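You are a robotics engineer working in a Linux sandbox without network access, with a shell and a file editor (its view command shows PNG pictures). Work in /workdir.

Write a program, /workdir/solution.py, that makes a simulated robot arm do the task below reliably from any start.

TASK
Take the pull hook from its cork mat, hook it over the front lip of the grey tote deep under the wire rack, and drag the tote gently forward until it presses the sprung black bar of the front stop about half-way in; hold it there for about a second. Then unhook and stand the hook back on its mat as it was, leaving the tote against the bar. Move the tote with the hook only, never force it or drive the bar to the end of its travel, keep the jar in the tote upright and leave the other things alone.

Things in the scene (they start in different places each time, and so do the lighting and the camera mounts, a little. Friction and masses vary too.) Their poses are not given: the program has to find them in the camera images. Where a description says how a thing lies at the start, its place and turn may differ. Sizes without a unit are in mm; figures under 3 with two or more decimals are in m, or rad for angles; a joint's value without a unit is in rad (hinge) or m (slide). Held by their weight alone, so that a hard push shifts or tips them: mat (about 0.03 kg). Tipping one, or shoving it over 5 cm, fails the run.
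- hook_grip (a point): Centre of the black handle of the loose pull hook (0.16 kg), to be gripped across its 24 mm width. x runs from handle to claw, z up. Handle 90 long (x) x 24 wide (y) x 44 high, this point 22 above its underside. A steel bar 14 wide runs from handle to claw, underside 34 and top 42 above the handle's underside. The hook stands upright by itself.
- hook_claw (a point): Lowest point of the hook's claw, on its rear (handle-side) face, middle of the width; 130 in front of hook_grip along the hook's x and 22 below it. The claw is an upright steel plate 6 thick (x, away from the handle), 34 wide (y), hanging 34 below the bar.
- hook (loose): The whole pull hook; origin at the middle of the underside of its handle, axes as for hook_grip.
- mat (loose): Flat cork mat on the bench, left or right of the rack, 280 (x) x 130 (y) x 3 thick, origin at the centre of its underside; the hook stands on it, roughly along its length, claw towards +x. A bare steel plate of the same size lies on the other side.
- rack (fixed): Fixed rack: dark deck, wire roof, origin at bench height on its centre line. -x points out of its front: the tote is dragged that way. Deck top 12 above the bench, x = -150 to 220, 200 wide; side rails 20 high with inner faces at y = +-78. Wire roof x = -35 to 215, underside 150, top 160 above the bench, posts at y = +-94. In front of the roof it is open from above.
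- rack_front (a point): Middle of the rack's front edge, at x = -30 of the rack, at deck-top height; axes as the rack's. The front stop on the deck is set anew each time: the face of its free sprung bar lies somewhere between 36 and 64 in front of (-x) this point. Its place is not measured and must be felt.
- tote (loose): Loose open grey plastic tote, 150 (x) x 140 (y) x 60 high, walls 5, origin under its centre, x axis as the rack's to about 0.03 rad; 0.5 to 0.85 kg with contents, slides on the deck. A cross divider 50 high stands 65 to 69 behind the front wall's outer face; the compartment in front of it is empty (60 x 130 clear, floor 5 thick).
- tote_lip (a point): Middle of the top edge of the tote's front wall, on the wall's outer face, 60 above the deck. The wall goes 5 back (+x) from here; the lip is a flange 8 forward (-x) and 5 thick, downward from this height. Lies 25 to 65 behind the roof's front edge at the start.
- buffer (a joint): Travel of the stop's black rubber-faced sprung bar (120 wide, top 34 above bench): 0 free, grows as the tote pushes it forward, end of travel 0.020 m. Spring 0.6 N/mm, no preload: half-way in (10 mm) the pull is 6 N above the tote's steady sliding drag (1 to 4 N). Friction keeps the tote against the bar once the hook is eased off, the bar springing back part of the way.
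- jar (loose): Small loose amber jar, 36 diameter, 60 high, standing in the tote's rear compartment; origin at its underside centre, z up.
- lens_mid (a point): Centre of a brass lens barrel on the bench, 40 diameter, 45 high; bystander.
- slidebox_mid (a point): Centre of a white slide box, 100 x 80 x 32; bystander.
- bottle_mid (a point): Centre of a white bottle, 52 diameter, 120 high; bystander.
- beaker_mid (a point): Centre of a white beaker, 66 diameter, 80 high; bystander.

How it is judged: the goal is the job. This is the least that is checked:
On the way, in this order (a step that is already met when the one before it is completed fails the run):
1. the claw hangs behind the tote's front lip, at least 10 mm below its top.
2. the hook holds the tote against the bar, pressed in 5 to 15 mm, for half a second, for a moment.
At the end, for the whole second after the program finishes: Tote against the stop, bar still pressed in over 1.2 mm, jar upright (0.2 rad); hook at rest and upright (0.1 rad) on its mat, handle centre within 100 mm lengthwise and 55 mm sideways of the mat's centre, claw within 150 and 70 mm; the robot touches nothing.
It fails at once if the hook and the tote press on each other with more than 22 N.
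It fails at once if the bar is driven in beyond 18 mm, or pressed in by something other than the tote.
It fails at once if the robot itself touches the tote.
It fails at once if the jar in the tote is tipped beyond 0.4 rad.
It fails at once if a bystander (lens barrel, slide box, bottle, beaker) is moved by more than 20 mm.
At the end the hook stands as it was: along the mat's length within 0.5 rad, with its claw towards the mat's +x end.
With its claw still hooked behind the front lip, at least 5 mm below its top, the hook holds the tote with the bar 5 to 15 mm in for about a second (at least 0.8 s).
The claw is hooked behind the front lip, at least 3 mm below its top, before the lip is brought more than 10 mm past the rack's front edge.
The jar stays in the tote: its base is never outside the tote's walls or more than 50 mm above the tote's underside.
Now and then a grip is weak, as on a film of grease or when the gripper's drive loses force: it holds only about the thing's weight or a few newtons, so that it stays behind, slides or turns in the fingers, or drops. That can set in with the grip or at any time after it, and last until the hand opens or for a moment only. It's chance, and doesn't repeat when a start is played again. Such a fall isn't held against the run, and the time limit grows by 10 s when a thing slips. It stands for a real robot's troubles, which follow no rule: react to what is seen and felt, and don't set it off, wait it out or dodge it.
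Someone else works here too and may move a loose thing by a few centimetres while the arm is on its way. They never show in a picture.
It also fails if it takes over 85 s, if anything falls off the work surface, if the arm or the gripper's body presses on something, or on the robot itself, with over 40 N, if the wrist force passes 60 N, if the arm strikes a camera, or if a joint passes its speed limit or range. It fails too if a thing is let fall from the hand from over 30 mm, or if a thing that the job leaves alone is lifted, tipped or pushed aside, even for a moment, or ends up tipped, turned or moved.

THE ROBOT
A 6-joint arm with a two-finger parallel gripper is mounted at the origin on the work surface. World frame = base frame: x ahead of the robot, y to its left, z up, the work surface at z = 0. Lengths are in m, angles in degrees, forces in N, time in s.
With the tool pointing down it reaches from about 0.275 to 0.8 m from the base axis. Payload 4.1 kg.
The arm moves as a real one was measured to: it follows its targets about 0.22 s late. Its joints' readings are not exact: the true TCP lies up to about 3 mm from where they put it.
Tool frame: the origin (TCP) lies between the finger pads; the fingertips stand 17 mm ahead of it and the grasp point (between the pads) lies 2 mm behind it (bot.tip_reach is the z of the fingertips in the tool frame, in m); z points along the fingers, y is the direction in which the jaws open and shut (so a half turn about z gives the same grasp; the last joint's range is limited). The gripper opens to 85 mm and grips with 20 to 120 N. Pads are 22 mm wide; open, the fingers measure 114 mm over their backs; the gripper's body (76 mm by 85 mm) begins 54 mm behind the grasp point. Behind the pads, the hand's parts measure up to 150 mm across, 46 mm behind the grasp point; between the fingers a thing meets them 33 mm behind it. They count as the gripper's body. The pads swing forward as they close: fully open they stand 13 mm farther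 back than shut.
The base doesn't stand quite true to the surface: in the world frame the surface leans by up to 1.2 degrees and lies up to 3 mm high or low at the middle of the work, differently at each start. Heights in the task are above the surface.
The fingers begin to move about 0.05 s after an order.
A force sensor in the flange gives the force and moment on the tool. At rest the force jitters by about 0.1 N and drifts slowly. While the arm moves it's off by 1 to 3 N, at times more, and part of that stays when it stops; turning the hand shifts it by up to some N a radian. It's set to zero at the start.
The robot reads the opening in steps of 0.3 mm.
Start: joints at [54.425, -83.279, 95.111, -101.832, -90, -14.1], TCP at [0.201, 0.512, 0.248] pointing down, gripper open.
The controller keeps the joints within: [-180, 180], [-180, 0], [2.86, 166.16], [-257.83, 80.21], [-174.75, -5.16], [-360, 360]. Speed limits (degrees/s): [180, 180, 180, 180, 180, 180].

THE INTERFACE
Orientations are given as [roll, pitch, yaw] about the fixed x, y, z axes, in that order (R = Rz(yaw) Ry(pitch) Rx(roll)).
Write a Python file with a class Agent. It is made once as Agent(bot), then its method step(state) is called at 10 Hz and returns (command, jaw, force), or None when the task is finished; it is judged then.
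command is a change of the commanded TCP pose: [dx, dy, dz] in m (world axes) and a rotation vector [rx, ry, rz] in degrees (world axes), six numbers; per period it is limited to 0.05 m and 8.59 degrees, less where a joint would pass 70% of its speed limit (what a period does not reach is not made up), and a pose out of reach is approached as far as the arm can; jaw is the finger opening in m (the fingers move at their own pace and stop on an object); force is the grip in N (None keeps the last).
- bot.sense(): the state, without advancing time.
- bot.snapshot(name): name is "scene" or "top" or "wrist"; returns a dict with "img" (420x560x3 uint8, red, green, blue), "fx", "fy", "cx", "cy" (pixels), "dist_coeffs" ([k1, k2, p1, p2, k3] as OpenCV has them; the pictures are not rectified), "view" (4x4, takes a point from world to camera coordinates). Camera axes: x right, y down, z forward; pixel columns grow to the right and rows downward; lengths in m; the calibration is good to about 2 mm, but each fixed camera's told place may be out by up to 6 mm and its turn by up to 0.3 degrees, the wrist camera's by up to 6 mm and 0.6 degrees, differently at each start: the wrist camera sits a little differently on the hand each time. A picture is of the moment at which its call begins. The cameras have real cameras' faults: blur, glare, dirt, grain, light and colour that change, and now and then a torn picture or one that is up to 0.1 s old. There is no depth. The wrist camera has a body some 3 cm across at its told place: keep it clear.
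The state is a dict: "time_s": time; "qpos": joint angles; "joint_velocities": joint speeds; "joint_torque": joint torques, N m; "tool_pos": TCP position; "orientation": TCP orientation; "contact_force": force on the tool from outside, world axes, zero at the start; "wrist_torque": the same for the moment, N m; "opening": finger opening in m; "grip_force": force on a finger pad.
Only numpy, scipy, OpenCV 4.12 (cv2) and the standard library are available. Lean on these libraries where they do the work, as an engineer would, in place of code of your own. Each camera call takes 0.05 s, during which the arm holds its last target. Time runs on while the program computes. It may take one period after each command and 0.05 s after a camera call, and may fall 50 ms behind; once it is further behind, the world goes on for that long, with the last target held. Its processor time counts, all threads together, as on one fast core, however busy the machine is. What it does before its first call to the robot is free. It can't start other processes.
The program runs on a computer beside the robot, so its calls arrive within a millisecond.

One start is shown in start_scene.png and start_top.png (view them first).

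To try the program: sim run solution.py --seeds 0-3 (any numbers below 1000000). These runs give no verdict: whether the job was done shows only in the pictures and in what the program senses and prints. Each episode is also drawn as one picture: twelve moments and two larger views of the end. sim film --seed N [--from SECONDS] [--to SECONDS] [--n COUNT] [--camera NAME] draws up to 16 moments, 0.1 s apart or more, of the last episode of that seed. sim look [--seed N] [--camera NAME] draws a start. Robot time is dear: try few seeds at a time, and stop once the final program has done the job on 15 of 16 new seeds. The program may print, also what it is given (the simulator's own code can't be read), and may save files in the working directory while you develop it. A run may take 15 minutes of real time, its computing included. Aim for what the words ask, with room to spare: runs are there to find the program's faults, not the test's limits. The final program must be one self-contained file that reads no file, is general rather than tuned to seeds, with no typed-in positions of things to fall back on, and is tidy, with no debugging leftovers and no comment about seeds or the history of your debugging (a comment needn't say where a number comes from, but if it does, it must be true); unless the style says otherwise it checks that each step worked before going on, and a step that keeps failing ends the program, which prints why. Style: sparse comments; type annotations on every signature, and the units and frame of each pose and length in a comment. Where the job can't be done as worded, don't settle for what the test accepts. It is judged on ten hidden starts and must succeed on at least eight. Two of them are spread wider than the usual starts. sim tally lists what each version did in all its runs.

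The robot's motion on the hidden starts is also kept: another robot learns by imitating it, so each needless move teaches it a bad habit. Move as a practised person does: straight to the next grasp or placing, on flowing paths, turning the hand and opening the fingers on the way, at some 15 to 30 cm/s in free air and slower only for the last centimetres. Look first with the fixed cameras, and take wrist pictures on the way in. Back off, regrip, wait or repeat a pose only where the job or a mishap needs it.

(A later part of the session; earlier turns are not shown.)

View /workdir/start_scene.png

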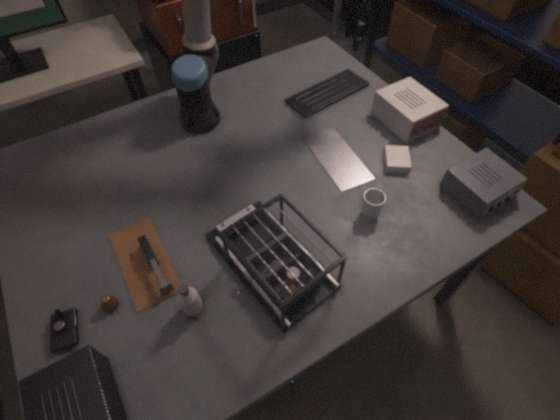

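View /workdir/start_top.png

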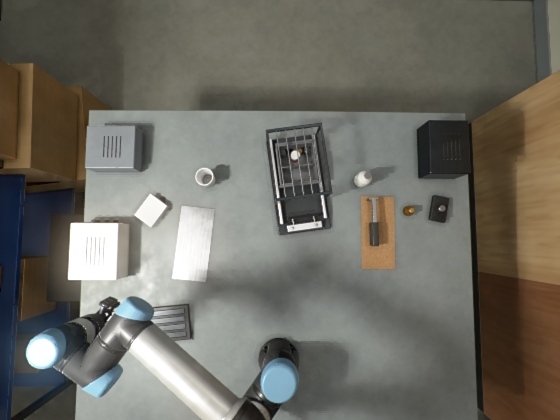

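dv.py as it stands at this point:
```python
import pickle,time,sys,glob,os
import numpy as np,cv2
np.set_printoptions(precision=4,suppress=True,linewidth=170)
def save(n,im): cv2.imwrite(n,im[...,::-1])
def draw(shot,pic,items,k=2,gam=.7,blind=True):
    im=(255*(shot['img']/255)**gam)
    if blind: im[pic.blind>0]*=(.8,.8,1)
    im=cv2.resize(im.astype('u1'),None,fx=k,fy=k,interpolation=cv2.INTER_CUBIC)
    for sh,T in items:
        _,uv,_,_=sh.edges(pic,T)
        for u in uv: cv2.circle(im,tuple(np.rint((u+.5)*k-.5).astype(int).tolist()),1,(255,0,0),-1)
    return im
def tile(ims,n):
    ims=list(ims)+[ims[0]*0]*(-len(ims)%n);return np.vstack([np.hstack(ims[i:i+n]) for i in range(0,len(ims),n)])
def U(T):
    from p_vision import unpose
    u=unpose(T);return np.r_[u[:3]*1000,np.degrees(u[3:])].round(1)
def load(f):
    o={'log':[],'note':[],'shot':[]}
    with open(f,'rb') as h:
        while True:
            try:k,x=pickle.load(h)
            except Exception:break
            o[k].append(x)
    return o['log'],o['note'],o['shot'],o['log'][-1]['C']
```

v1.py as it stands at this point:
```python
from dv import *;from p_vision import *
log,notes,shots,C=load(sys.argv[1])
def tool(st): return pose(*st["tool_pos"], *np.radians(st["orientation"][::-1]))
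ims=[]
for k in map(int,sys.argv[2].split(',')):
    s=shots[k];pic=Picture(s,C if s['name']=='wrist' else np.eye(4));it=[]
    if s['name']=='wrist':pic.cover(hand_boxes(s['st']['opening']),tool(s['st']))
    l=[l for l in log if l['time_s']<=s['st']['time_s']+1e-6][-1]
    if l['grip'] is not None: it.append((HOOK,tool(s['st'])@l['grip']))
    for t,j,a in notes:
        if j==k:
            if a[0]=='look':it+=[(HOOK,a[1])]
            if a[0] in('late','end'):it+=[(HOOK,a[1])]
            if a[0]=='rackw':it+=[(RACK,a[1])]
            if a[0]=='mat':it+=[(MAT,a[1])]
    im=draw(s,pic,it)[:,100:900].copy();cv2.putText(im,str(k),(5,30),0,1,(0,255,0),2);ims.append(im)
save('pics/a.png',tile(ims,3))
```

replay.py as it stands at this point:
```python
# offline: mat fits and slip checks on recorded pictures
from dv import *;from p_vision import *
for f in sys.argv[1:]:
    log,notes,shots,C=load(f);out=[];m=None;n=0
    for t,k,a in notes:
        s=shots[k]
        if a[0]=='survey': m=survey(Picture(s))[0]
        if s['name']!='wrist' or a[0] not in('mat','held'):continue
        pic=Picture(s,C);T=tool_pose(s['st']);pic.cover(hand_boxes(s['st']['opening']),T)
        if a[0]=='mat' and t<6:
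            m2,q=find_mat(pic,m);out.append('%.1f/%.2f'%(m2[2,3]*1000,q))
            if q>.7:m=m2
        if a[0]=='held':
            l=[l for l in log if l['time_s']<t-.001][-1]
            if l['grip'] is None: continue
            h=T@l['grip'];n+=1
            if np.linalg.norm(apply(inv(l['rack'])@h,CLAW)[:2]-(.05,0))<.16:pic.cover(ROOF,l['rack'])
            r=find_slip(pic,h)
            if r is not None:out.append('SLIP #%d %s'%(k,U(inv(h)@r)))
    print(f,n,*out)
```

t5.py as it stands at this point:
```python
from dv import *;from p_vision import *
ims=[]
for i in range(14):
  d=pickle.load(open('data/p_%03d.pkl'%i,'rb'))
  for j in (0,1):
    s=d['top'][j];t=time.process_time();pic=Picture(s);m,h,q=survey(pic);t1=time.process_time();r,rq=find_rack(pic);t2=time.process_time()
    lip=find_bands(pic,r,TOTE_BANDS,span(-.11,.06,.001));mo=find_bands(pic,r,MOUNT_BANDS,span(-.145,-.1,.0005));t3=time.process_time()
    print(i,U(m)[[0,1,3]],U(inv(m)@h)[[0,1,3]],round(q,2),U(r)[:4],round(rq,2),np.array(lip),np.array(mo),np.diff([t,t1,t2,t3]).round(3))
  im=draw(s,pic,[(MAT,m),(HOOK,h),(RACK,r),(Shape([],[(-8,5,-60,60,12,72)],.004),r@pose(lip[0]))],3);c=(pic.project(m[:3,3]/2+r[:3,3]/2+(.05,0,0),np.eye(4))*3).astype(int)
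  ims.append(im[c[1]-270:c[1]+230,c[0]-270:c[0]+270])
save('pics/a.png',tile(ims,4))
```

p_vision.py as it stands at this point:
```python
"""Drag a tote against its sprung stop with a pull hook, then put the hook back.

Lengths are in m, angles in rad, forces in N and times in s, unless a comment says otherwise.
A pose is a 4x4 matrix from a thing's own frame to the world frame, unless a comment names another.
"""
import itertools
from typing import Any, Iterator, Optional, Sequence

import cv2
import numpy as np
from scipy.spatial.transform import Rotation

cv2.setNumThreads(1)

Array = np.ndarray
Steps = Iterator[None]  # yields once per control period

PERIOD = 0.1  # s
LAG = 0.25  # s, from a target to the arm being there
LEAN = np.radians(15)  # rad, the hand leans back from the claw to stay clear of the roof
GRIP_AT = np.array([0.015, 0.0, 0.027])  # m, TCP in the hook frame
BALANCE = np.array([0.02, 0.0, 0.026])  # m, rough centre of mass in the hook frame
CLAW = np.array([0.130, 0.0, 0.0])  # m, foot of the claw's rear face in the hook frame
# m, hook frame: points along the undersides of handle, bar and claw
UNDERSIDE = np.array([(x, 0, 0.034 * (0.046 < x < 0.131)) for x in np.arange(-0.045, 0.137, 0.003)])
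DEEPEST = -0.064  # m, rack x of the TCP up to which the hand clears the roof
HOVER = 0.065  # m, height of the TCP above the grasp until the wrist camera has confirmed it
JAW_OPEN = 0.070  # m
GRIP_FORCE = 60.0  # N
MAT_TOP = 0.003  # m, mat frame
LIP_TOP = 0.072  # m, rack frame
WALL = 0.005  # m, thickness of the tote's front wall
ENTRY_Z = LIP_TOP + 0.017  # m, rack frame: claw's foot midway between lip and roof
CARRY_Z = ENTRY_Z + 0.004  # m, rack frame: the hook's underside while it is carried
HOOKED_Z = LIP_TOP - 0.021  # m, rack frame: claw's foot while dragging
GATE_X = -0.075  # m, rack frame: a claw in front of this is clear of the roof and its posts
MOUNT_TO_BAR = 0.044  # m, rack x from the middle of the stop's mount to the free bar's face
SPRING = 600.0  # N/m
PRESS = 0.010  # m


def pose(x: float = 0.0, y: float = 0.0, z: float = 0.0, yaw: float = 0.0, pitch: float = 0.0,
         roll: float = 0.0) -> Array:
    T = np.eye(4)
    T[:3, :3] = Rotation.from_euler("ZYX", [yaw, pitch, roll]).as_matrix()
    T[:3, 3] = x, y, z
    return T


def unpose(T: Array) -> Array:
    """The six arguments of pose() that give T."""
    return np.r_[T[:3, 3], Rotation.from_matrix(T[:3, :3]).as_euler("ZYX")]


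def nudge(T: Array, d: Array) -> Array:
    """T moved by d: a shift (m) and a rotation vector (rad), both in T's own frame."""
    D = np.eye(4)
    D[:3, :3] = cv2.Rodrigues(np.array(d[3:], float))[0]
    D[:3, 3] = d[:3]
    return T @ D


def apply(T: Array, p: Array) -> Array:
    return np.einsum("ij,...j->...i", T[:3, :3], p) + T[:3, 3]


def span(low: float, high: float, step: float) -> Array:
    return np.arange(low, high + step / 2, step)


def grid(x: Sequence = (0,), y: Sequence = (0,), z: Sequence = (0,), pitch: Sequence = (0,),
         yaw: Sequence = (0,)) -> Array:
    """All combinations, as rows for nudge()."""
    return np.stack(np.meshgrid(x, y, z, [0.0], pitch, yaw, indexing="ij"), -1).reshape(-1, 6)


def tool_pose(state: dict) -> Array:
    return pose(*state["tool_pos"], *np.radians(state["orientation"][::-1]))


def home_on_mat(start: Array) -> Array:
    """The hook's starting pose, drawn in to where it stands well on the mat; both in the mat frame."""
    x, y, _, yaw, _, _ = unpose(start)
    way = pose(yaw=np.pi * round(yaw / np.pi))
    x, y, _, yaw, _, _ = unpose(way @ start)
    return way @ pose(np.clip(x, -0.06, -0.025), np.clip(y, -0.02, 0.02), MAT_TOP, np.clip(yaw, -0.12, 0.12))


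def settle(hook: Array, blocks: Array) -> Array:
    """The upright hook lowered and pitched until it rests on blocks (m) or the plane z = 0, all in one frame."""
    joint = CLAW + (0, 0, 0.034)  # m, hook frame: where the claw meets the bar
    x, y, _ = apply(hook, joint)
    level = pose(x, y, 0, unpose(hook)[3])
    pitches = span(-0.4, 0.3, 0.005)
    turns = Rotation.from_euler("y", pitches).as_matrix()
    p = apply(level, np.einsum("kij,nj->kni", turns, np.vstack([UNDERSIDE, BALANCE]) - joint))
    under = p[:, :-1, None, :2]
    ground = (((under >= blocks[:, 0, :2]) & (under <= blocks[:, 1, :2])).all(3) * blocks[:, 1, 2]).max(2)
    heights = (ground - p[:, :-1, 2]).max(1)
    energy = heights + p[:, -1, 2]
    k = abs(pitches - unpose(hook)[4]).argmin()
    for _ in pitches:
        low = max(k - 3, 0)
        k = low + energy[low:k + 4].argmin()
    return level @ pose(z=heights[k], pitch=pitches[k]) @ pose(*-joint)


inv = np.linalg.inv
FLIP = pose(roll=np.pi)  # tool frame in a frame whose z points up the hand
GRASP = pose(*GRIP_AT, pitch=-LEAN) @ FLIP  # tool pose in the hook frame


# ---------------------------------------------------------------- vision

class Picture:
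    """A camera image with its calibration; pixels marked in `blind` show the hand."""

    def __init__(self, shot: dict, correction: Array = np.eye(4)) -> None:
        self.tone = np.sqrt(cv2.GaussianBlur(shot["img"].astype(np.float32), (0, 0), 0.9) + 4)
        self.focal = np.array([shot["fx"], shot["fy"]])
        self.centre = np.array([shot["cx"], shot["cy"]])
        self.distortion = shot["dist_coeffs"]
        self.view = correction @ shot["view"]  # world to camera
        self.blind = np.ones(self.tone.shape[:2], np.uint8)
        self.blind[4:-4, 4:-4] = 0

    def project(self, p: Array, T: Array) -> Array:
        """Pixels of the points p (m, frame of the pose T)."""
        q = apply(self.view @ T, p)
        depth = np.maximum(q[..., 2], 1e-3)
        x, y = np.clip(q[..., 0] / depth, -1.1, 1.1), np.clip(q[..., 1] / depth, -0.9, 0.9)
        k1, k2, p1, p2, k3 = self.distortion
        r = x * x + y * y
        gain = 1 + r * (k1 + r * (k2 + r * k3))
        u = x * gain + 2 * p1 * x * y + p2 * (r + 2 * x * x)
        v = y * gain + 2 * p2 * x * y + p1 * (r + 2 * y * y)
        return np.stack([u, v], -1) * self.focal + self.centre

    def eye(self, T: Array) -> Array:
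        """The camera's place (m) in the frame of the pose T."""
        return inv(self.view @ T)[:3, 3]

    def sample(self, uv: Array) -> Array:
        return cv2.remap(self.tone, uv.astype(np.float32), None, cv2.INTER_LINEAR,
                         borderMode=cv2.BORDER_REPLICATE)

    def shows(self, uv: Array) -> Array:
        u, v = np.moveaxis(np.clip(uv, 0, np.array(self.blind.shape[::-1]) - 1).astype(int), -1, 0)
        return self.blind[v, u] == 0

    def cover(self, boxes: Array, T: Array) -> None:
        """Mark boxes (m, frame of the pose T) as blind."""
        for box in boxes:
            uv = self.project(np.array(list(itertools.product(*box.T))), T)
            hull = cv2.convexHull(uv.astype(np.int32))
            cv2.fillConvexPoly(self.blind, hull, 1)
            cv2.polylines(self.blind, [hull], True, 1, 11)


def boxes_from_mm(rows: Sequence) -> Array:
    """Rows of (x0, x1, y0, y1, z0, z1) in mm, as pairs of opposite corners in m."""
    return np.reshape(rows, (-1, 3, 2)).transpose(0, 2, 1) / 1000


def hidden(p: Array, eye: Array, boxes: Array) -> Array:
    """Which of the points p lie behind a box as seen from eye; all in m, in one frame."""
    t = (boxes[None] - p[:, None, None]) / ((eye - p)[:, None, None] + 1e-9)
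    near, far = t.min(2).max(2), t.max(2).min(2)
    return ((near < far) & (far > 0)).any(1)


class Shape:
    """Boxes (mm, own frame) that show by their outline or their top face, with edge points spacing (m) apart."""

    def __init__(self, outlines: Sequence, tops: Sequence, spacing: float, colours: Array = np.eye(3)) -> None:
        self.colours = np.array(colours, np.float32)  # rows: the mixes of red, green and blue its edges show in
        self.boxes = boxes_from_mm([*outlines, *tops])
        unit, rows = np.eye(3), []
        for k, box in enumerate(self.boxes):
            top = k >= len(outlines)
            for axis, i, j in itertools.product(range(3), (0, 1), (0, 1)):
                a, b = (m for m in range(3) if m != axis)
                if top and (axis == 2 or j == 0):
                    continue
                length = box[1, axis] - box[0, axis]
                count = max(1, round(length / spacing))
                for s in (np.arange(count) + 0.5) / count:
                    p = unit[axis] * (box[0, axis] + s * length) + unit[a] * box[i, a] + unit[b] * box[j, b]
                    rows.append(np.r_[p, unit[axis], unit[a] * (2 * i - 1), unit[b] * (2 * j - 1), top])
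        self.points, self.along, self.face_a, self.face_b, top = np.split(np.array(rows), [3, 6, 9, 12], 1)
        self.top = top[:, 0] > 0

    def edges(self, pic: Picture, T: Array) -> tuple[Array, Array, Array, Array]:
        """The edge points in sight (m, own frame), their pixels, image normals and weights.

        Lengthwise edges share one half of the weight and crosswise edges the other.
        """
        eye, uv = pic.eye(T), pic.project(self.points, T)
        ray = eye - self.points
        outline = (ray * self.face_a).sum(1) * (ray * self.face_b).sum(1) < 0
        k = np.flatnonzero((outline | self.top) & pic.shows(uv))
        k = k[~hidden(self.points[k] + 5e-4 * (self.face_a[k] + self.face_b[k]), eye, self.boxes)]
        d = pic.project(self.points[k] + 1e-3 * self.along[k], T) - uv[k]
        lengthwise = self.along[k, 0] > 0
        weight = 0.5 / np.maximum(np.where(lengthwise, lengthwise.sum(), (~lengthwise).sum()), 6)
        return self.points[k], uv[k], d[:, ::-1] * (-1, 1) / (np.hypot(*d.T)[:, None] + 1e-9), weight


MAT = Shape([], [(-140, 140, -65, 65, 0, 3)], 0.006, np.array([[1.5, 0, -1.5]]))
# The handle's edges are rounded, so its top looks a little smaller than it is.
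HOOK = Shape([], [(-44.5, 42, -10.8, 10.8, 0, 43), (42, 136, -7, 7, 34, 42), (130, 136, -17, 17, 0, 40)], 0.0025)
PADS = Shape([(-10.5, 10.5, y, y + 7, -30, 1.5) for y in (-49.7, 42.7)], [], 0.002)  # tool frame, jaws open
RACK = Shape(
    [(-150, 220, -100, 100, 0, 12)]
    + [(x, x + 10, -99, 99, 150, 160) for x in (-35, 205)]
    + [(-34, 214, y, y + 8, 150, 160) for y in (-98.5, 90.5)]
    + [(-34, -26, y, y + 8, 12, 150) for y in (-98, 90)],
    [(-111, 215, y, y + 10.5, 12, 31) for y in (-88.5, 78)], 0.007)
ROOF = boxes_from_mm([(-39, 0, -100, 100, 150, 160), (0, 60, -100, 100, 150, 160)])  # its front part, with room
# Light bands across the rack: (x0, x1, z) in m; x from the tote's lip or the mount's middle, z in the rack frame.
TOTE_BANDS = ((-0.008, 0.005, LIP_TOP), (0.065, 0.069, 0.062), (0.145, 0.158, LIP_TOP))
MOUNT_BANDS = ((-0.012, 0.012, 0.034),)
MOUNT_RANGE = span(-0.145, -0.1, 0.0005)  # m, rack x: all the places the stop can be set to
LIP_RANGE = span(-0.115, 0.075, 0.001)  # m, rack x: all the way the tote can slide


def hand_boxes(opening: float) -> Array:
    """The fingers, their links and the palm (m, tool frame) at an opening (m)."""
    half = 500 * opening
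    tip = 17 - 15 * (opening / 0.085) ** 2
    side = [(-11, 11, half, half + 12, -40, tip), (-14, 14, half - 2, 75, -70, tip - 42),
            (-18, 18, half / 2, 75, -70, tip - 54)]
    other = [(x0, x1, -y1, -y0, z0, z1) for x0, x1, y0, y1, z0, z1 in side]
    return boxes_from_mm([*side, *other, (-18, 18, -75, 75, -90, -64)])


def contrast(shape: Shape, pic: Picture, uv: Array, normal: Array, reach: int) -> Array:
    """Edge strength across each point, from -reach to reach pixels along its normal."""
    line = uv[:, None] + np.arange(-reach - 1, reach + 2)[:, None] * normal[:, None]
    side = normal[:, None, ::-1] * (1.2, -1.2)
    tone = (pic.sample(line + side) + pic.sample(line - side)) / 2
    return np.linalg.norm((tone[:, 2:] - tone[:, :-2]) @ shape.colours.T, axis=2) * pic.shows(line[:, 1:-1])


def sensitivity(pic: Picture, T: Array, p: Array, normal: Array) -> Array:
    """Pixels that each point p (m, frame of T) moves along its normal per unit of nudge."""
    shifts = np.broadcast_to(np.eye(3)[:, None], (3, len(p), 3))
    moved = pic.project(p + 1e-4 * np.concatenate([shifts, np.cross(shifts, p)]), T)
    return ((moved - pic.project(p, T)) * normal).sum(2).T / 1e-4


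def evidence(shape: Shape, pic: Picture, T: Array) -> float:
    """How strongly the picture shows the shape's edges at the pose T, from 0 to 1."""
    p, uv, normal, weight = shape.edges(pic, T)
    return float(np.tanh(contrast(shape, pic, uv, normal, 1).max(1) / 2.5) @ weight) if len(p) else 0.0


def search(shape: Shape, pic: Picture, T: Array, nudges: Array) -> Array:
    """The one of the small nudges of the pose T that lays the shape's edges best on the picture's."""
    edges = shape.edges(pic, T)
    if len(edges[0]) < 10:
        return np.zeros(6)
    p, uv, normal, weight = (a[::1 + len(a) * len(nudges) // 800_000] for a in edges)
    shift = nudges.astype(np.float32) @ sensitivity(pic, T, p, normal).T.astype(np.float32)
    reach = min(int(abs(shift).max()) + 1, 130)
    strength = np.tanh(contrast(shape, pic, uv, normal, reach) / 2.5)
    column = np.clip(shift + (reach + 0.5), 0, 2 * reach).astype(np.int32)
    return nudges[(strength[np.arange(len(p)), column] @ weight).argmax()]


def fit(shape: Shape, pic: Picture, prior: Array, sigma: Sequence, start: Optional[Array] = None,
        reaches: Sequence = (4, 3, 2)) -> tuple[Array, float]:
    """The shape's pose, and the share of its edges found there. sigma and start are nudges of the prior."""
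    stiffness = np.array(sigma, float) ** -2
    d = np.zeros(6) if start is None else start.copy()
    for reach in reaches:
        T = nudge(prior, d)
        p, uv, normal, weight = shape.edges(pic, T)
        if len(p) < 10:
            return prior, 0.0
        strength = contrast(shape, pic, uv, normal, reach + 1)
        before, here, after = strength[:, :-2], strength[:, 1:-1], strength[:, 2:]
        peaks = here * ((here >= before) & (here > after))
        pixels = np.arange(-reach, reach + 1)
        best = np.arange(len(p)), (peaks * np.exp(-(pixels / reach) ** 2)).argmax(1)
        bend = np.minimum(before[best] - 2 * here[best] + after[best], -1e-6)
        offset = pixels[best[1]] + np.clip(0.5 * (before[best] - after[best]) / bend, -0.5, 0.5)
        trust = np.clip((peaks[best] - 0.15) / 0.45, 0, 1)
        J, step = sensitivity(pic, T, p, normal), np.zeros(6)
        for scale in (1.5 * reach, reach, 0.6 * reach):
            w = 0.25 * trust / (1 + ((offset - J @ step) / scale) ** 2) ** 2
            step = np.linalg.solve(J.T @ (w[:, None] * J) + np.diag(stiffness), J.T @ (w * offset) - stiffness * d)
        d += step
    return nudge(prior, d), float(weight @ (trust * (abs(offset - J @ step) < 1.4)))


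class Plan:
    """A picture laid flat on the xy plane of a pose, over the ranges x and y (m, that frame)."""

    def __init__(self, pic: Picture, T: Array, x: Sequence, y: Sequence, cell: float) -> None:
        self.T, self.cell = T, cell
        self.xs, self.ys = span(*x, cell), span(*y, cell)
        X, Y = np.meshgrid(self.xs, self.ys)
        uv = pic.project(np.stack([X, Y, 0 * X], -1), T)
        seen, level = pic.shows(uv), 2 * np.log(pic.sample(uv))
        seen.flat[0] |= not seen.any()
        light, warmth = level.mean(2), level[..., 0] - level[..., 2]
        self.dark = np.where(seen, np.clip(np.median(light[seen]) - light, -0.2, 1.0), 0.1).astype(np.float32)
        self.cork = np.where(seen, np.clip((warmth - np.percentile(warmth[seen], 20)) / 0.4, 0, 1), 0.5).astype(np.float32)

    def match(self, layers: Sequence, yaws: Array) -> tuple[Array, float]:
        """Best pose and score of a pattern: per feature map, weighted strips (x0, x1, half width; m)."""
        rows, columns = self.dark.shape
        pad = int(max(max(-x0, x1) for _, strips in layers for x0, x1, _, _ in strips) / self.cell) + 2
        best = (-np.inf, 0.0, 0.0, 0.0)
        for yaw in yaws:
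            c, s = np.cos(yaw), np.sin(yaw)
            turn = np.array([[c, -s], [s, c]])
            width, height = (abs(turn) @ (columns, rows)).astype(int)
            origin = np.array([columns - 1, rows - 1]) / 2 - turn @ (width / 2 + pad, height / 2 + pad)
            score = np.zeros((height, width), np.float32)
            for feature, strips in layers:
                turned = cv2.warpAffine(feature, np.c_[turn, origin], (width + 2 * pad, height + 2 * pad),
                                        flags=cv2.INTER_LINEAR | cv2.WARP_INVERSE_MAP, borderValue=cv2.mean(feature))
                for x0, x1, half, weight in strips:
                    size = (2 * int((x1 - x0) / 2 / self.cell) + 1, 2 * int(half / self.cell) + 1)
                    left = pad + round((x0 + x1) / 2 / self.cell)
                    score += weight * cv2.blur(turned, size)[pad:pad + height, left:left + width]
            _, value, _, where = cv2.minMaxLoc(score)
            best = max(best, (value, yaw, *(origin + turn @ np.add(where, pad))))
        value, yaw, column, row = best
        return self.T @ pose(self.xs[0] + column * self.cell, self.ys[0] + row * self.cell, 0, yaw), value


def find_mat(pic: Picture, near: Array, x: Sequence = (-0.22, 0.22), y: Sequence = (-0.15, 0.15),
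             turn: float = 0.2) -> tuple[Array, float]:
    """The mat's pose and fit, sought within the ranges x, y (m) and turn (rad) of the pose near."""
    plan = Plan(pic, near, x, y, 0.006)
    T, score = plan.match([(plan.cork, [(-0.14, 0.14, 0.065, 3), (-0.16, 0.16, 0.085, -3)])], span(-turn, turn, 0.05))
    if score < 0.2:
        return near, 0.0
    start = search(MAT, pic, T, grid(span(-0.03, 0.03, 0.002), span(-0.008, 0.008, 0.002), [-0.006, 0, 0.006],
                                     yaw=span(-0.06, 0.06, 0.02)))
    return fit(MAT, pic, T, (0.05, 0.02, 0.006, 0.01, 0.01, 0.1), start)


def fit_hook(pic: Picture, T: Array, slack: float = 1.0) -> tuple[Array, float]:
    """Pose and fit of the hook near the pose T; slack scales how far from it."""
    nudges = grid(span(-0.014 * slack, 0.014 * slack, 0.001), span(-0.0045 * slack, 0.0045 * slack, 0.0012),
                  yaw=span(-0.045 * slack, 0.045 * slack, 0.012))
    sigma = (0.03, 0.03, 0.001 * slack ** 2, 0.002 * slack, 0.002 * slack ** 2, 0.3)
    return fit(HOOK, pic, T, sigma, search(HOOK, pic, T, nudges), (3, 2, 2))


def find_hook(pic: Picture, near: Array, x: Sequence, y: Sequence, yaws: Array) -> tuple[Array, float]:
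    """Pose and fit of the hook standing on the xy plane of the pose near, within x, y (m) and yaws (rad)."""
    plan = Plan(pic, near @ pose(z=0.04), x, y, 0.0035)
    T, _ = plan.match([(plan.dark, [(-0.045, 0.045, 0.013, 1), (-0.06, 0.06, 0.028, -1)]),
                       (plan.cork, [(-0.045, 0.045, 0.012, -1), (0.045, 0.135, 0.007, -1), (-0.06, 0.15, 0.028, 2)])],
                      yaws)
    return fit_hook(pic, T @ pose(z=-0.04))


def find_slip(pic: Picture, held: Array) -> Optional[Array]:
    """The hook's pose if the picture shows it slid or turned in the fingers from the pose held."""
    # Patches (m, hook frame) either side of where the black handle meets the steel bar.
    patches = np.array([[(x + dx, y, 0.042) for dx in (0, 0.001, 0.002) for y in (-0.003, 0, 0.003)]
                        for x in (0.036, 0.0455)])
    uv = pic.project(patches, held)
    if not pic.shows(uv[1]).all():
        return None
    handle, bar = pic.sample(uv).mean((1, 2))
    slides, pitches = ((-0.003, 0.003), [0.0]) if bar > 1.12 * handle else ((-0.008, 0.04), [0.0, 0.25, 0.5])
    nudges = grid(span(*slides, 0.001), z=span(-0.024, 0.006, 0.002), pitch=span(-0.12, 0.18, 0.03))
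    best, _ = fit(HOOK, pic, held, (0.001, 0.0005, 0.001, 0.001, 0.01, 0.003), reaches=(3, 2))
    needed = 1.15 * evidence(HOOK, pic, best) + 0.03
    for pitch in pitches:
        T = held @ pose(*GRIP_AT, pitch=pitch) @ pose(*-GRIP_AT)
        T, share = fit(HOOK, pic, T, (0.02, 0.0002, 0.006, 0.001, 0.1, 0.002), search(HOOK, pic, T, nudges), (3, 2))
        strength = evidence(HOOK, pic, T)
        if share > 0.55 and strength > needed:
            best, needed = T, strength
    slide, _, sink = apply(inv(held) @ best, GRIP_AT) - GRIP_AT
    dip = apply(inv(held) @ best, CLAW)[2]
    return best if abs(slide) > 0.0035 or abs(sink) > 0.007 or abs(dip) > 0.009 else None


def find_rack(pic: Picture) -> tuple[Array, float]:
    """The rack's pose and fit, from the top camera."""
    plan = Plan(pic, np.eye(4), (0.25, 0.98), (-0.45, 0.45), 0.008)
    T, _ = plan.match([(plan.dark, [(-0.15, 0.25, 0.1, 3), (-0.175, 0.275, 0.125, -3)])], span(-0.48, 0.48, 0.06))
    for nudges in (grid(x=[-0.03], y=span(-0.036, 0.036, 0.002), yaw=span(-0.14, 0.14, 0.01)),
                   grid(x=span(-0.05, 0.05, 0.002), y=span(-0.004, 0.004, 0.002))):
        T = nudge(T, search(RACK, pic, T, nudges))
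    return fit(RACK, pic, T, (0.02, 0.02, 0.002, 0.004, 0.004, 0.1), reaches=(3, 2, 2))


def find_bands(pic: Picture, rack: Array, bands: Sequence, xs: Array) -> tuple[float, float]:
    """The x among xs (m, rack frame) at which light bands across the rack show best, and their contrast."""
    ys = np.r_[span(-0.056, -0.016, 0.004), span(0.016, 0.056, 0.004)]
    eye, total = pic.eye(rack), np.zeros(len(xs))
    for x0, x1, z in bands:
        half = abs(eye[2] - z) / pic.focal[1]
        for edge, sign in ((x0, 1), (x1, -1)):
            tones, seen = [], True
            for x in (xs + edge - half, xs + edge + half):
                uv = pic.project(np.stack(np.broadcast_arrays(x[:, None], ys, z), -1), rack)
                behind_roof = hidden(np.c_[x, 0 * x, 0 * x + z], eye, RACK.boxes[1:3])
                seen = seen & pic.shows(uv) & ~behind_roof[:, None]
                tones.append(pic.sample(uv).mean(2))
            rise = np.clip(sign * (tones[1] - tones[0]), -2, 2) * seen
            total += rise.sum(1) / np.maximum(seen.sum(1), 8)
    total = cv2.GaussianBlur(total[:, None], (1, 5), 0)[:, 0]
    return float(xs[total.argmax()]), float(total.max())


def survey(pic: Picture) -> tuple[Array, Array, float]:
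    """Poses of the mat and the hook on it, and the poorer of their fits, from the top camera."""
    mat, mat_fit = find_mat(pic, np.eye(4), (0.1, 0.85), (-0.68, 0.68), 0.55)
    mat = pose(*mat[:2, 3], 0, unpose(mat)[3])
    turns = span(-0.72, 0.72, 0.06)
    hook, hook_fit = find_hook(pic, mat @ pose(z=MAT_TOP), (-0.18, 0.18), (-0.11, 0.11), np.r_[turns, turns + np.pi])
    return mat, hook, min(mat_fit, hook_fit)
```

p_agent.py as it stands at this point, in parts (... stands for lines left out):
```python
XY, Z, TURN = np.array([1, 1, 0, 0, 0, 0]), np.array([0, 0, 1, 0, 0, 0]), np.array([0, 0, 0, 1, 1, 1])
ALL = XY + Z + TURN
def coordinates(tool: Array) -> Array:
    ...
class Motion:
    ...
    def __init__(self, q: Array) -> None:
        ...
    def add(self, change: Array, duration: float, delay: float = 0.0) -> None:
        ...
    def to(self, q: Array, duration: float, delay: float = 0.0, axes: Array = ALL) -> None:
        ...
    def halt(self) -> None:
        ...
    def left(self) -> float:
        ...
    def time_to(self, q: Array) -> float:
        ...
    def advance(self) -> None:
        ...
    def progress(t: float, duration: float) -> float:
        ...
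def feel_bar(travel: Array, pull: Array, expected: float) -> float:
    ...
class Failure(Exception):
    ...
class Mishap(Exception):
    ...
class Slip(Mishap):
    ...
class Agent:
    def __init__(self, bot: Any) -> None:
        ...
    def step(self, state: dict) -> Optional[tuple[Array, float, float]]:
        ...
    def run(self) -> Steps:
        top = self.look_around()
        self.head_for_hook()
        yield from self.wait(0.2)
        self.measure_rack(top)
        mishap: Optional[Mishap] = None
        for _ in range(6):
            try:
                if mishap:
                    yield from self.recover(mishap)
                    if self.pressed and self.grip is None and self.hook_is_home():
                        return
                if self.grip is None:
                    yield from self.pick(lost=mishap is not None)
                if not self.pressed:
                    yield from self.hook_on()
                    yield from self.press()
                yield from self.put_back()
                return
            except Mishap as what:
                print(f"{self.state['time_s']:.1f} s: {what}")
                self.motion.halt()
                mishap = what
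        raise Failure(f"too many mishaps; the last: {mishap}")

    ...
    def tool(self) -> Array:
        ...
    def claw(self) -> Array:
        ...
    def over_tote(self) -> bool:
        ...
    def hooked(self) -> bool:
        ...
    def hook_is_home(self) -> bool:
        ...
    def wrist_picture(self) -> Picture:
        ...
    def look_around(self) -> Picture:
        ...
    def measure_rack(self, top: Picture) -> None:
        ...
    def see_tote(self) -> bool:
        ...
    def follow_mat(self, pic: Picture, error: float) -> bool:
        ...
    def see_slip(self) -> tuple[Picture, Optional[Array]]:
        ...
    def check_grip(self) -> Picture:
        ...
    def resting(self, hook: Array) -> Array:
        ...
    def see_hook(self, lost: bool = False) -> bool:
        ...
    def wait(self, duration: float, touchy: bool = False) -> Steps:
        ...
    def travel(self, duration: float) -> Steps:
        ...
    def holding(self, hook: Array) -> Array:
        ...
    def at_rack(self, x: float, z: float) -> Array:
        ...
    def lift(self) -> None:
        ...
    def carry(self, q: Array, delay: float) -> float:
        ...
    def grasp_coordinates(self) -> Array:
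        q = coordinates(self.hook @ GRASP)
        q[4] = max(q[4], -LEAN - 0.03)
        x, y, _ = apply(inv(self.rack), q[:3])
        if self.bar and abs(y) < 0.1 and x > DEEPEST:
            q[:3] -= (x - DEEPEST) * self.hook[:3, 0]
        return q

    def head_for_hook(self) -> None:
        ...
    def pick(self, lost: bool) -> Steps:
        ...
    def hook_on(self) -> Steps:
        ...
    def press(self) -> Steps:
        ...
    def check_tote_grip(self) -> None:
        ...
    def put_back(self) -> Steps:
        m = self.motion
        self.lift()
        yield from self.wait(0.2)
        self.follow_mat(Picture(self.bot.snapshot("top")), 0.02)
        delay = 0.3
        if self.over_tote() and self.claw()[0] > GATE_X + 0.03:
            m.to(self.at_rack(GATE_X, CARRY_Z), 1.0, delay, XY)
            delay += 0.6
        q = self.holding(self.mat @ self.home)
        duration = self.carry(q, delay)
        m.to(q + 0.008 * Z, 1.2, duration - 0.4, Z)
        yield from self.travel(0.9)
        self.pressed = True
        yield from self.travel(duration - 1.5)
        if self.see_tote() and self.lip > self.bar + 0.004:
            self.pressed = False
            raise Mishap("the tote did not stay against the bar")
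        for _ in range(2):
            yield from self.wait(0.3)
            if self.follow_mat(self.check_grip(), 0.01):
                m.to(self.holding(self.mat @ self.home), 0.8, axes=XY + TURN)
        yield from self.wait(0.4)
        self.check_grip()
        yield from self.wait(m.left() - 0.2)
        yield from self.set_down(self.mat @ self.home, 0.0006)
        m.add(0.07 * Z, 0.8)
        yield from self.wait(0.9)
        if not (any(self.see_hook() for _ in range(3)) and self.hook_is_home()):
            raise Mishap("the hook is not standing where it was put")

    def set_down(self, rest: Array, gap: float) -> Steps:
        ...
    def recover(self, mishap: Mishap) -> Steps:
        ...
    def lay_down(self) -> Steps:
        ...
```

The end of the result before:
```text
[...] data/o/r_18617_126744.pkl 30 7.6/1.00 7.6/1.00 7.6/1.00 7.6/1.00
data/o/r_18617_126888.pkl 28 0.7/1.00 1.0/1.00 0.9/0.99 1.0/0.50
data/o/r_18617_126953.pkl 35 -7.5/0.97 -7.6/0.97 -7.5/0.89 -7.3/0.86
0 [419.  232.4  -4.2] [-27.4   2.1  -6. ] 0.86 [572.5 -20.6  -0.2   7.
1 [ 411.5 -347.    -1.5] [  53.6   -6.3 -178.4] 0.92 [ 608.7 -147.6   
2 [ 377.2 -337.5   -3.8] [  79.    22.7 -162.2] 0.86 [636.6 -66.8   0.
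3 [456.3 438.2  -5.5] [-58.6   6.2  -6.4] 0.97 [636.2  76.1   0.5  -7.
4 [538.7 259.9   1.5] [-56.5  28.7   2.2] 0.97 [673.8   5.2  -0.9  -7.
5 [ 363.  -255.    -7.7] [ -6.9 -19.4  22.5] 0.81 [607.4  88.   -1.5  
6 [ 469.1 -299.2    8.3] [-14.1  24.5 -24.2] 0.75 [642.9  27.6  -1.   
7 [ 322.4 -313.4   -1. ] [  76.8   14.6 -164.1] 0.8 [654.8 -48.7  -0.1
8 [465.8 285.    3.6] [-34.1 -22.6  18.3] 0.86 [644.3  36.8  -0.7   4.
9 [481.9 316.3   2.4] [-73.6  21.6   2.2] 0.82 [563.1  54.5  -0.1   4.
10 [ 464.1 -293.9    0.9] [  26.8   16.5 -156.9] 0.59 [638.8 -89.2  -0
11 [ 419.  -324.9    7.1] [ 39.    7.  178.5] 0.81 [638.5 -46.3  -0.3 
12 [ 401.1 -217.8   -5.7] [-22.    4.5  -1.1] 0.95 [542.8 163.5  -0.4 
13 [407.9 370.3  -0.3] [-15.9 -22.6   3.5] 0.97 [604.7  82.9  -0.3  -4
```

```bash
cd /workdir; export OPENBLAS_NUM_THREADS=1; cat > t8.py <<'E'
from dv import *;from p_vision import *
for i in range(14):
  d=pickle.load(open('data/p_%03d.pkl'%i,'rb'));pic=Picture(d['top'][0])
  plan = Plan(pic, np.eye(4), (0.25, 0.98), (-0.45, 0.45), 0.008)
  T, sc = plan.match([(plan.dark, [(-0.15, 0.25, 0.1, 3), (-0.175, 0.275, 0.125, -3)])], span(-0.48, 0.48, 0.06))
  T2, sc2 = plan.match([(plan.dark, [(-0.15, 0.25, 0.1, 3), (-0.175, 0.275, 0.125, -3),(-.15,-.04,.1,.5),(-.2,-.155,.1,-.5)])], span(-0.48, 0.48, 0.06))
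  r,q=find_rack(pic)
  T1=nudge(T,search(RACK,pic,T,grid(x=[-0.03], y=span(-0.036, 0.036, 0.002), yaw=span(-0.14, 0.14, 0.01))))
  xs=span(-.08,.08,.002);e=np.array([evidence(RACK,pic,T1@pose(x)) for x in xs]);k=[j for j in np.argsort(-e) if e[j]==e[max(j-4,0):j+5].max()][:3]
  print(i,U(T)[[0,1,3]],U(T2)[[0,1,3]],U(r)[[0,1,3]],round(q,2),[(int(1000*(T1@pose(xs[j]))[0,3]),round(e[j],2)) for j in k])
E
python3 t8.py; python3 v1.py data/r_18838_123818.pkl 5,6,7
```

View /workdir/pics/a.png

```text
0 [578.6 -42.5   6.9] [567.5 -28.8   3.4] [572.5 -20.6   7.5] 0.82 [(570, np.float64(0.7)), (603, np.float64(0.62)), (516, np.float64(0.55))]
1 [ 661.9 -185.5  -10.3] [ 661.9 -185.5  -10.3] [ 608.7 -147.6   -8.7] 0.93 [(609, np.float64(0.78)), (631, np.float64(0.68)), (576, np.float64(0.63))]
2 [614. -86.   0.] [617.2 -82.3  -3.4] [636.6 -66.8   1.2] 0.8 [(639, np.float64(0.84)), (663, np.float64(0.75)), (576, np.float64(0.6))]
3 [609.   59.9 -10.3] [624.7  57.  -10.3] [636.2  76.1  -7.4] 0.83 [(638, np.float64(0.79)), (602, np.float64(0.61)), (557, np.float64(0.59))]
4 [727.7  23.2  -3.4] [671.3  18.6  -3.4] [673.8   5.2  -7.4] 0.88 [(674, np.float64(0.77)), (712, np.float64(0.68)), (630, np.float64(0.66))]
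5 [622.1  65.5  -6.9] [630.1  64.6  -6.9] [607.4  88.   -4.2] 0.93 [(606, np.float64(0.81)), (525, np.float64(0.58)), (563, np.float64(0.57))]
6 [617.6  17.7 -10.3] [625.5  16.2 -10.3] [642.9  27.6  -4.7] 0.89 [(642, np.float64(0.83)), (576, np.float64(0.63)), (564, np.float64(0.62))]
7 [662. -30.   0.] [647.9 -32.    3.4] [654.8 -48.7  -2.2] 0.87 [(653, np.float64(0.78)), (691, np.float64(0.76)), (596, np.float64(0.62))]
8 [622.  18.   0.] [646.  18.   0.] [644.3  36.8   4.6] 0.82 [(647, np.float64(0.83)), (663, np.float64(0.72)), (566, np.float64(0.64))]
9 [600.4  72.8  10.3] [624.   77.1  10.3] [563.1  54.5   4.8] 0.66 [(635, np.float64(0.8)), (649, np.float64(0.73)), (555, np.float64(0.62))]
10 [617.2 -82.3  -3.4] [641.1 -83.8  -3.4] [638.8 -89.2  -7.9] 0.92 [(636, np.float64(0.7)), (666, np.float64(0.63)), (590, np.float64(0.54))]
11 [611.1 -62.5 -10.3] [625.  -58.2 -13.8] [638.5 -46.3  -6.3] 0.88 [(642, np.float64(0.78)), (658, np.float64(0.72)), (609, np.float64(0.61))]
12 [599.  140.8  -6.9] [670.1 130.9  -3.4] [542.8 163.5  -5. ] 0.55 [(626, np.float64(0.82)), (595, np.float64(0.64)), (567, np.float64(0.6))]
13 [633.8  60.9  -3.4] [630.1  64.6  -6.9] [604.7  82.9  -4.3] 0.87 [(605, np.float64(0.72)), (636, np.float64(0.59)), (525, np.float64(0.52))]
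```

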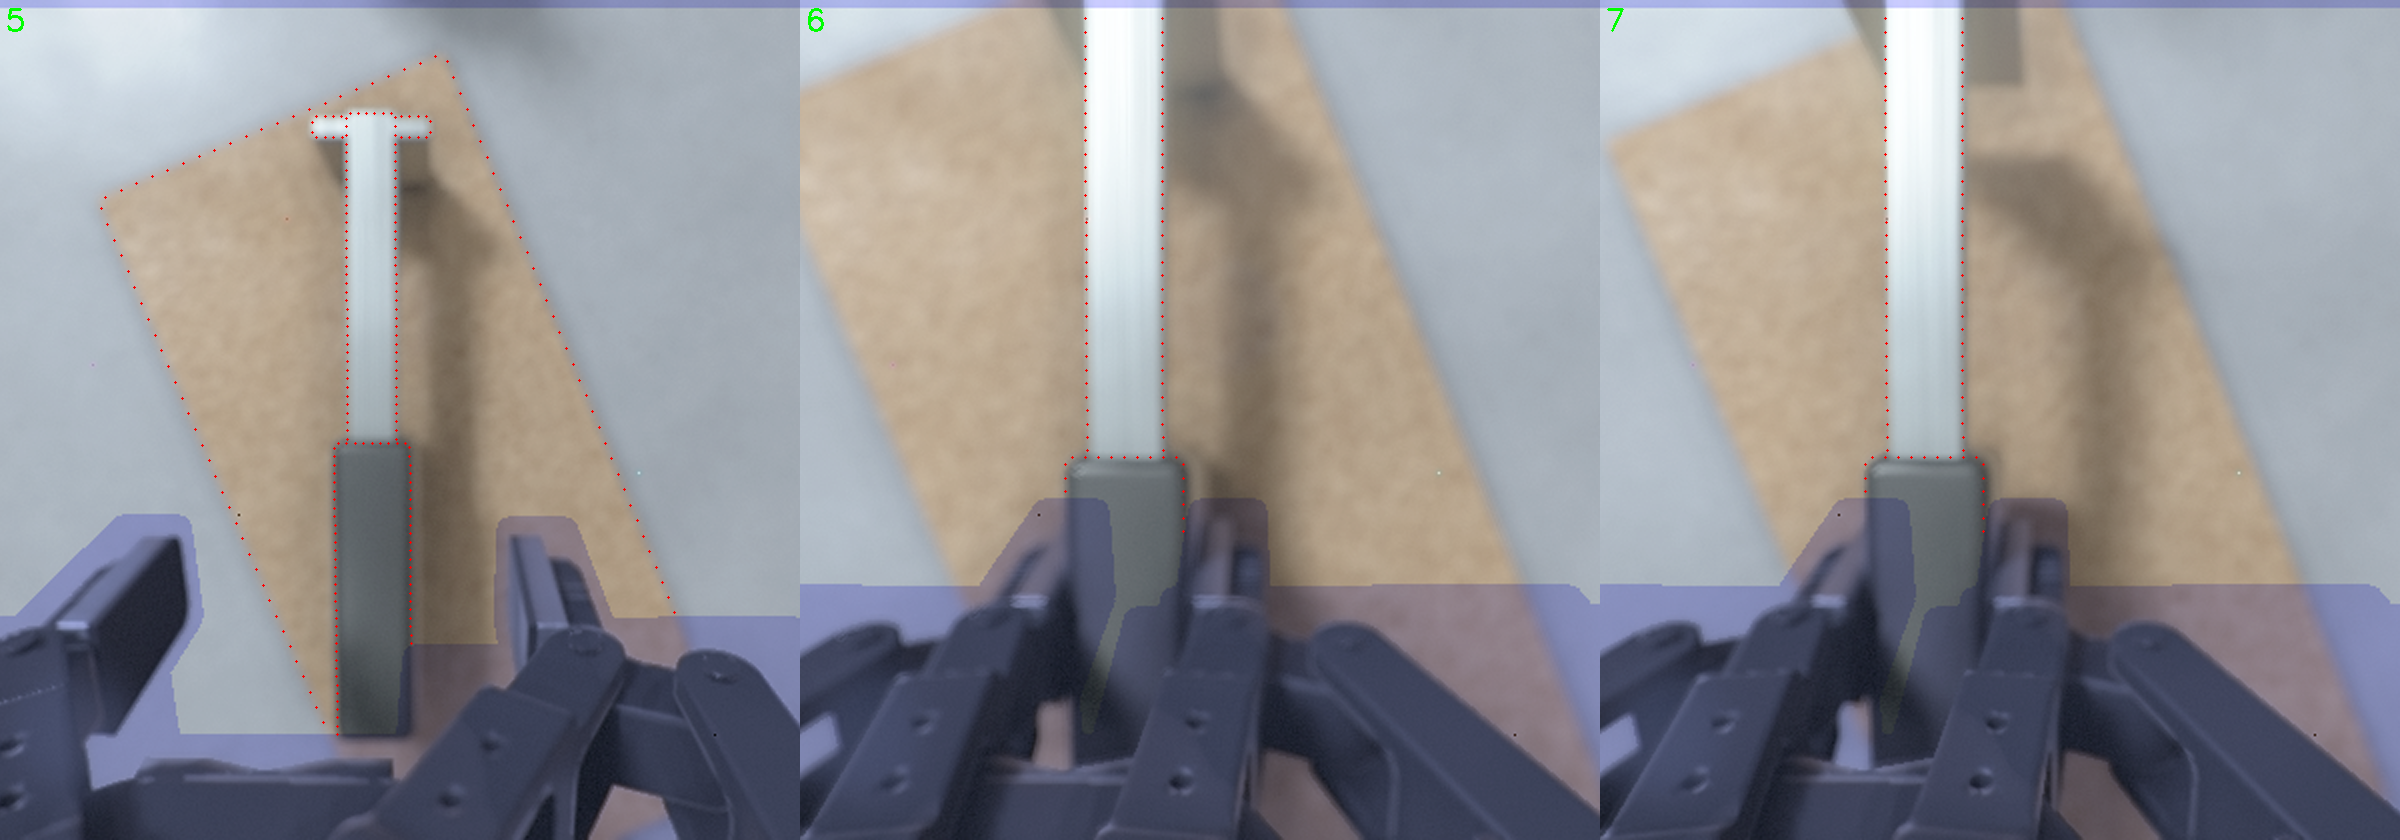

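```bash
cd /workdir; export OPENBLAS_NUM_THREADS=1; python3 - <<'E'
def rep(a,b,n=1):
    global s
    assert s.count(a)==n,(a,s.count(a))
    s=s.replace(a,b)
def cut(a,b,new):
    global s
    i=s.index(a);j=s.index(b,i);s=s[:i]+new+s[j:]
s=open('p_vision.py').read()
cut("    T, _ = plan.match([(plan.dark, [(-0.15, 0.25","def find_bands",'''    strips = [(-0.15, 0.25, 0.1, 3), (-0.175, 0.275, 0.125, -3), (-0.15, -0.04, 0.1, 0.5), (-0.2, -0.155, 0.1, -0.5)]
    T, _ = plan.match([(plan.dark, strips)], span(-0.48, 0.48, 0.06))
    T = nudge(T, search(RACK, pic, T, grid(y=span(-0.054, 0.054, 0.002), yaw=span(-0.16, 0.16, 0.01))))
    fits = []
    for x in span(-0.08, 0.08, 0.032):  # many crosswise edges look alike, so each stretch offers its best
        start = T @ pose(x)
        start = nudge(start, search(RACK, pic, start, grid(span(-0.018, 0.018, 0.002), span(-0.006, 0.006, 0.002),
                                                           yaw=span(-0.03, 0.03, 0.01))))
        fits.append(fit(RACK, pic, start, (0.02, 0.02, 0.002, 0.004, 0.004, 0.1), reaches=(3, 2)))
    return max(fits, key=lambda f: f[1] * evidence(RACK, pic, f[0]))


''')
rep('''    return best if abs(slide) > 0.0035 or abs(sink) > 0.007 or abs(dip) > 0.009 else None
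''','''    # Height and pitch are read off the sides of the bar, which takes most of its length.
    bar_in_sight = pic.shows(pic.project(np.array([0.105, 0, 0.042]), held))
    turned = bar_in_sight and (abs(sink) > 0.008 or abs(dip) > 0.012)
    return best if turned or abs(slide) > 0.0035 else None
''')
open('p_vision.py','w').write(s)
s=open('p_agent.py').read()
rep("m.to(q + 0.008 * Z, 1.2","m.to(q + 0.009 * Z, 1.2")
rep('''        top = self.look_around()
        self.head_for_hook()
        yield from self.wait(0.2)
        self.measure_rack(top)
''','''        self.measure_rack(self.look_around())
        self.head_for_hook()
''')
rep("if self.bar and abs(y)","if abs(y)")
open('p_agent.py','w').write(s)
E
python3 replay.py data/r_* data/o/r_* | grep SLIP;  python3 t5.py | cut -c45-150
cat > p_hack.py <<'E'

_B=Agent
class Agent(_B):
    # emulated troubles, chosen by the start
    done=None
    def hack(s,r):
        c,j,f=r;t=s.state['time_s']
        mode=MODES[int(s.rack_from_top[0,3]*1e3)%1 if False else s.pick_mode()]
        if s.done is None and s.grip is not None:
            x,y,z=s.claw();dm=np.linalg.norm((s.hook-s.mat)[:2,3])
            go={'stay':True,'carry':dm>.13 and not s.pressed,'gate':abs(y)<.01 and x>-.05 and z>.08,'drag':s.hooked() and x<s.lip+.006 and x<-.015,
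                'back':s.pressed and abs(y)>.1,'hold':s.hooked() and x<s.bar-.003,'over':s.over_tote() and z>.075}[mode]
            if go: s.done=t;print('hack',mode,round(t,1),s.claw().round(3))
        if s.done is not None and t-s.done<(0.9 if mode=='stay' else .25): j=.028
        return c,j,f
    def pick_mode(s):
        return min(MODES,key=lambda k:abs(k-s.rack_from_top[0,3]*1e3))
E
mv data/r_* data/o; (cat p_vision.py p_agent.py p_log.py; echo "MODES={609:'carry',572:'gate',636:'back',674:'drag'}"; cat p_hack.py) > hack.py;  sim run hack.py --seeds 0-2;  sim run hack.py --seeds 4
```

```text
data/o/r_18615_127077.pkl 33 2.9/1.00 3.0/1.00 2.7/1.00 2.8/1.00 SLIP #25 [ 4.2  0.1 -0.4  0.   0.5 -0. ]
86 [572.4 -20.6  -0.1   7.4] 0.82 [0.012  7.3152] [-0.1285  4.    ] [0.132 0.209 0.014]
86 [572.4 -20.8  -0.1   7.4] 0.83 [0.012  7.3099] [-0.1285  4.    ] [0.122 0.2   0.013]
.4] 0.92 [ 608.7 -147.6    1.2   -8.7] 0.93 [0.013  5.6623] [-0.115  4.   ] [0.125 0.213 0.016]
.3] 0.92 [ 608.7 -147.6    1.2   -8.7] 0.93 [0.013  5.6739] [-0.115  4.   ] [0.125 0.257 0.013]
.2] 0.86 [636.5 -66.9   0.3   1.2] 0.8 [0.021 5.981] [-0.134  4.   ] [0.124 0.201 0.019]
.2] 0.84 [636.5 -66.9   0.3   1.2] 0.82 [0.022  5.9899] [-0.134  4.   ] [0.142 0.247 0.014]
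97 [637.5  87.9   0.5  -7.6] 0.81 [0.005  6.4097] [-0.12    3.8118] [0.126 0.213 0.015]
96 [636.1  76.2   0.5  -7.4] 0.85 [0.005  6.1211] [-0.12    3.8366] [0.124 0.222 0.016]
97 [673.8   4.9  -1.1  -7.6] 0.91 [0.023  7.9376] [-0.122  4.   ] [0.16  0.227 0.015]
98 [673.9   5.   -1.1  -7.6] 0.91 [0.023  7.9784] [-0.122  4.   ] [0.138 0.248 0.014]
 0.81 [607.5  88.   -1.6  -4.2] 0.93 [-0.004   5.7139] [-0.1335  3.9637] [0.131 0.215 0.013]
 0.81 [607.4  88.   -1.5  -4.2] 0.93 [-0.004  5.731] [-0.1335  3.9619] [0.131 0.204 0.014]
 0.75 [643.   27.6  -1.   -4.7] 0.89 [0.024  6.2452] [-0.1285  4.    ] [0.121 0.205 0.015]
 0.76 [643.   27.6  -1.   -4.7] 0.89 [0.024  6.2426] [-0.1285  4.    ] [0.13  0.236 0.015]
.1] 0.8 [654.7 -48.4  -0.2  -2. ] 0.87 [0.016  8.0204] [-0.1105  4.    ] [0.129 0.216 0.015]
. ] 0.79 [654.6 -48.5  -0.2  -2. ] 0.86 [0.016  8.1036] [-0.1105  4.    ] [0.128 0.285 0.016]
86 [644.3  36.7  -0.8   4.6] 0.81 [-0.003   4.4664] [-0.1165  3.9538] [0.128 0.218 0.015]
92 [644.3  36.7  -0.8   4.6] 0.8 [-0.003   4.7928] [-0.1165  3.96  ] [0.125 0.24  0.014]
82 [629.3  60.1  -0.2   4.9] 0.87 [-0.003   7.3302] [-0.1145  4.    ] [0.123 0.206 0.015]
85 [629.3  60.1  -0.2   4.9] 0.87 [-0.003   7.3028] [-0.1145  4.    ] [0.129 0.229 0.014]
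6.9] 0.59 [638.9 -89.4  -0.7  -7.9] 0.94 [0.027 5.604] [-0.1315  3.5041] [0.125 0.202 0.014]
6.8] 0.77 [639.  -89.4  -0.9  -8. ] 0.9 [0.027 5.331] [-0.1315  2.508 ] [0.127 0.229 0.013]
] 0.81 [638.6 -46.2  -0.4  -6.3] 0.89 [0.008  7.7975] [-0.123  4.   ] [0.129 0.197 0.015]
] 0.8 [638.6 -46.2  -0.4  -6.3] 0.89 [0.008  7.7875] [-0.123  4.   ] [0.132 0.22  0.014]
] 0.95 [626.5 155.5   0.1  -5.5] 0.81 [0.027  6.2712] [-0.1245  3.98  ] [0.135 0.209 0.015]
] 0.94 [626.5 155.5   0.   -5.5] 0.81 [0.027  6.2608] [-0.125   3.9813] [0.137 0.235 0.014]
.97 [606.1  94.8  -1.   -4.5] 0.82 [0.026  4.1534] [-0.1345  3.7644] [0.133 0.202 0.014]
.97 [606.4  94.8  -1.1  -4.4] 0.82 [0.025  4.0852] [-0.135   3.7778] [0.136 0.234 0.014]
seed 0: ran (34.51 s, 0.36 s of it while the program computed)
  peaks (forces smoothed over 0.04 s; joint_speed as a share of its limit): {'wrist_N': 26.79, 'joint_speed': 0.5}
  printed:
    /workdir/data/r_19067_124600.pkl
    hack carry 8.7 [-0.151  0.02   0.092]
    9.1 s: the hook left the fingers
    END pressed-in mm -3.3 hook on mat [  54.   -7. -178.]
seed 1: ran (27.14 s, 0.34 s of it while the program computed)
  peaks (forces smoothed over 0.04 s; joint_speed as a share of its limit): {'wrist_N': 12.24, 'joint_speed': 0.4}
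  printed:
    /workdir/data/r_19067_127077.pkl
    hack gate 7.0 [-0.033  0.004  0.092]
    7.5 s: the hook left the fingers
    13.6 s: the wrist camera does not show the hook
    16.7 s: the fingers did not close on the handle
    19.7 s: the fingers did not close on the handle
    22.8 s: the fingers did not close on the handle
    25.8 s: the fingers did not close on the handle
    Stopped: too many mishaps; the last: the fingers did not close on the handle
    END pressed-in mm -97.0 hook on mat [ 210. -186.   13.]
seed 2: ran (21.53 s, 0.48 s of it while the program computed)
  peaks (forces smoothed over 0.04 s; joint_speed as a share of its limit): {'wrist_N': 9.38, 'joint_speed': 0.34}
  printed:
    /workdir/data/r_19067_126744.pkl
    hack back 15.6 [-0.132  0.109  0.092]
    16.1 s: the hook left the fingers
    Stopped: the hook is lost, or has fallen on its side
    END pressed-in mm 9.0 hook on mat [ -61. -126.   -5.]
seed 0 drawn, picture: /workdir/pics/film_31_0.png
seed 1 drawn, picture: /workdir/pics/film_31_1.png
seed 2 drawn, picture: /workdir/pics/film_31_2.png
3 run
seed 4: ran (36.34 s, 0.14 s of it while the program computed)
  peaks (forces smoothed over 0.04 s; joint_speed as a share of its limit): {'wrist_N': 15.37, 'joint_speed': 0.22}
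  printed:
    /workdir/data/r_19126_126888.pkl
    hack drag 9.5 [-0.019 -0.     0.051]
    9.9 s: the hook slipped in the fingers
    18.3 s: the hook left the fingers
    END pressed-in mm 6.5 hook on mat [-57.  21.   2.]
seed 4 drawn, picture: /workdir/pics/film_32_4.png
1 run
```

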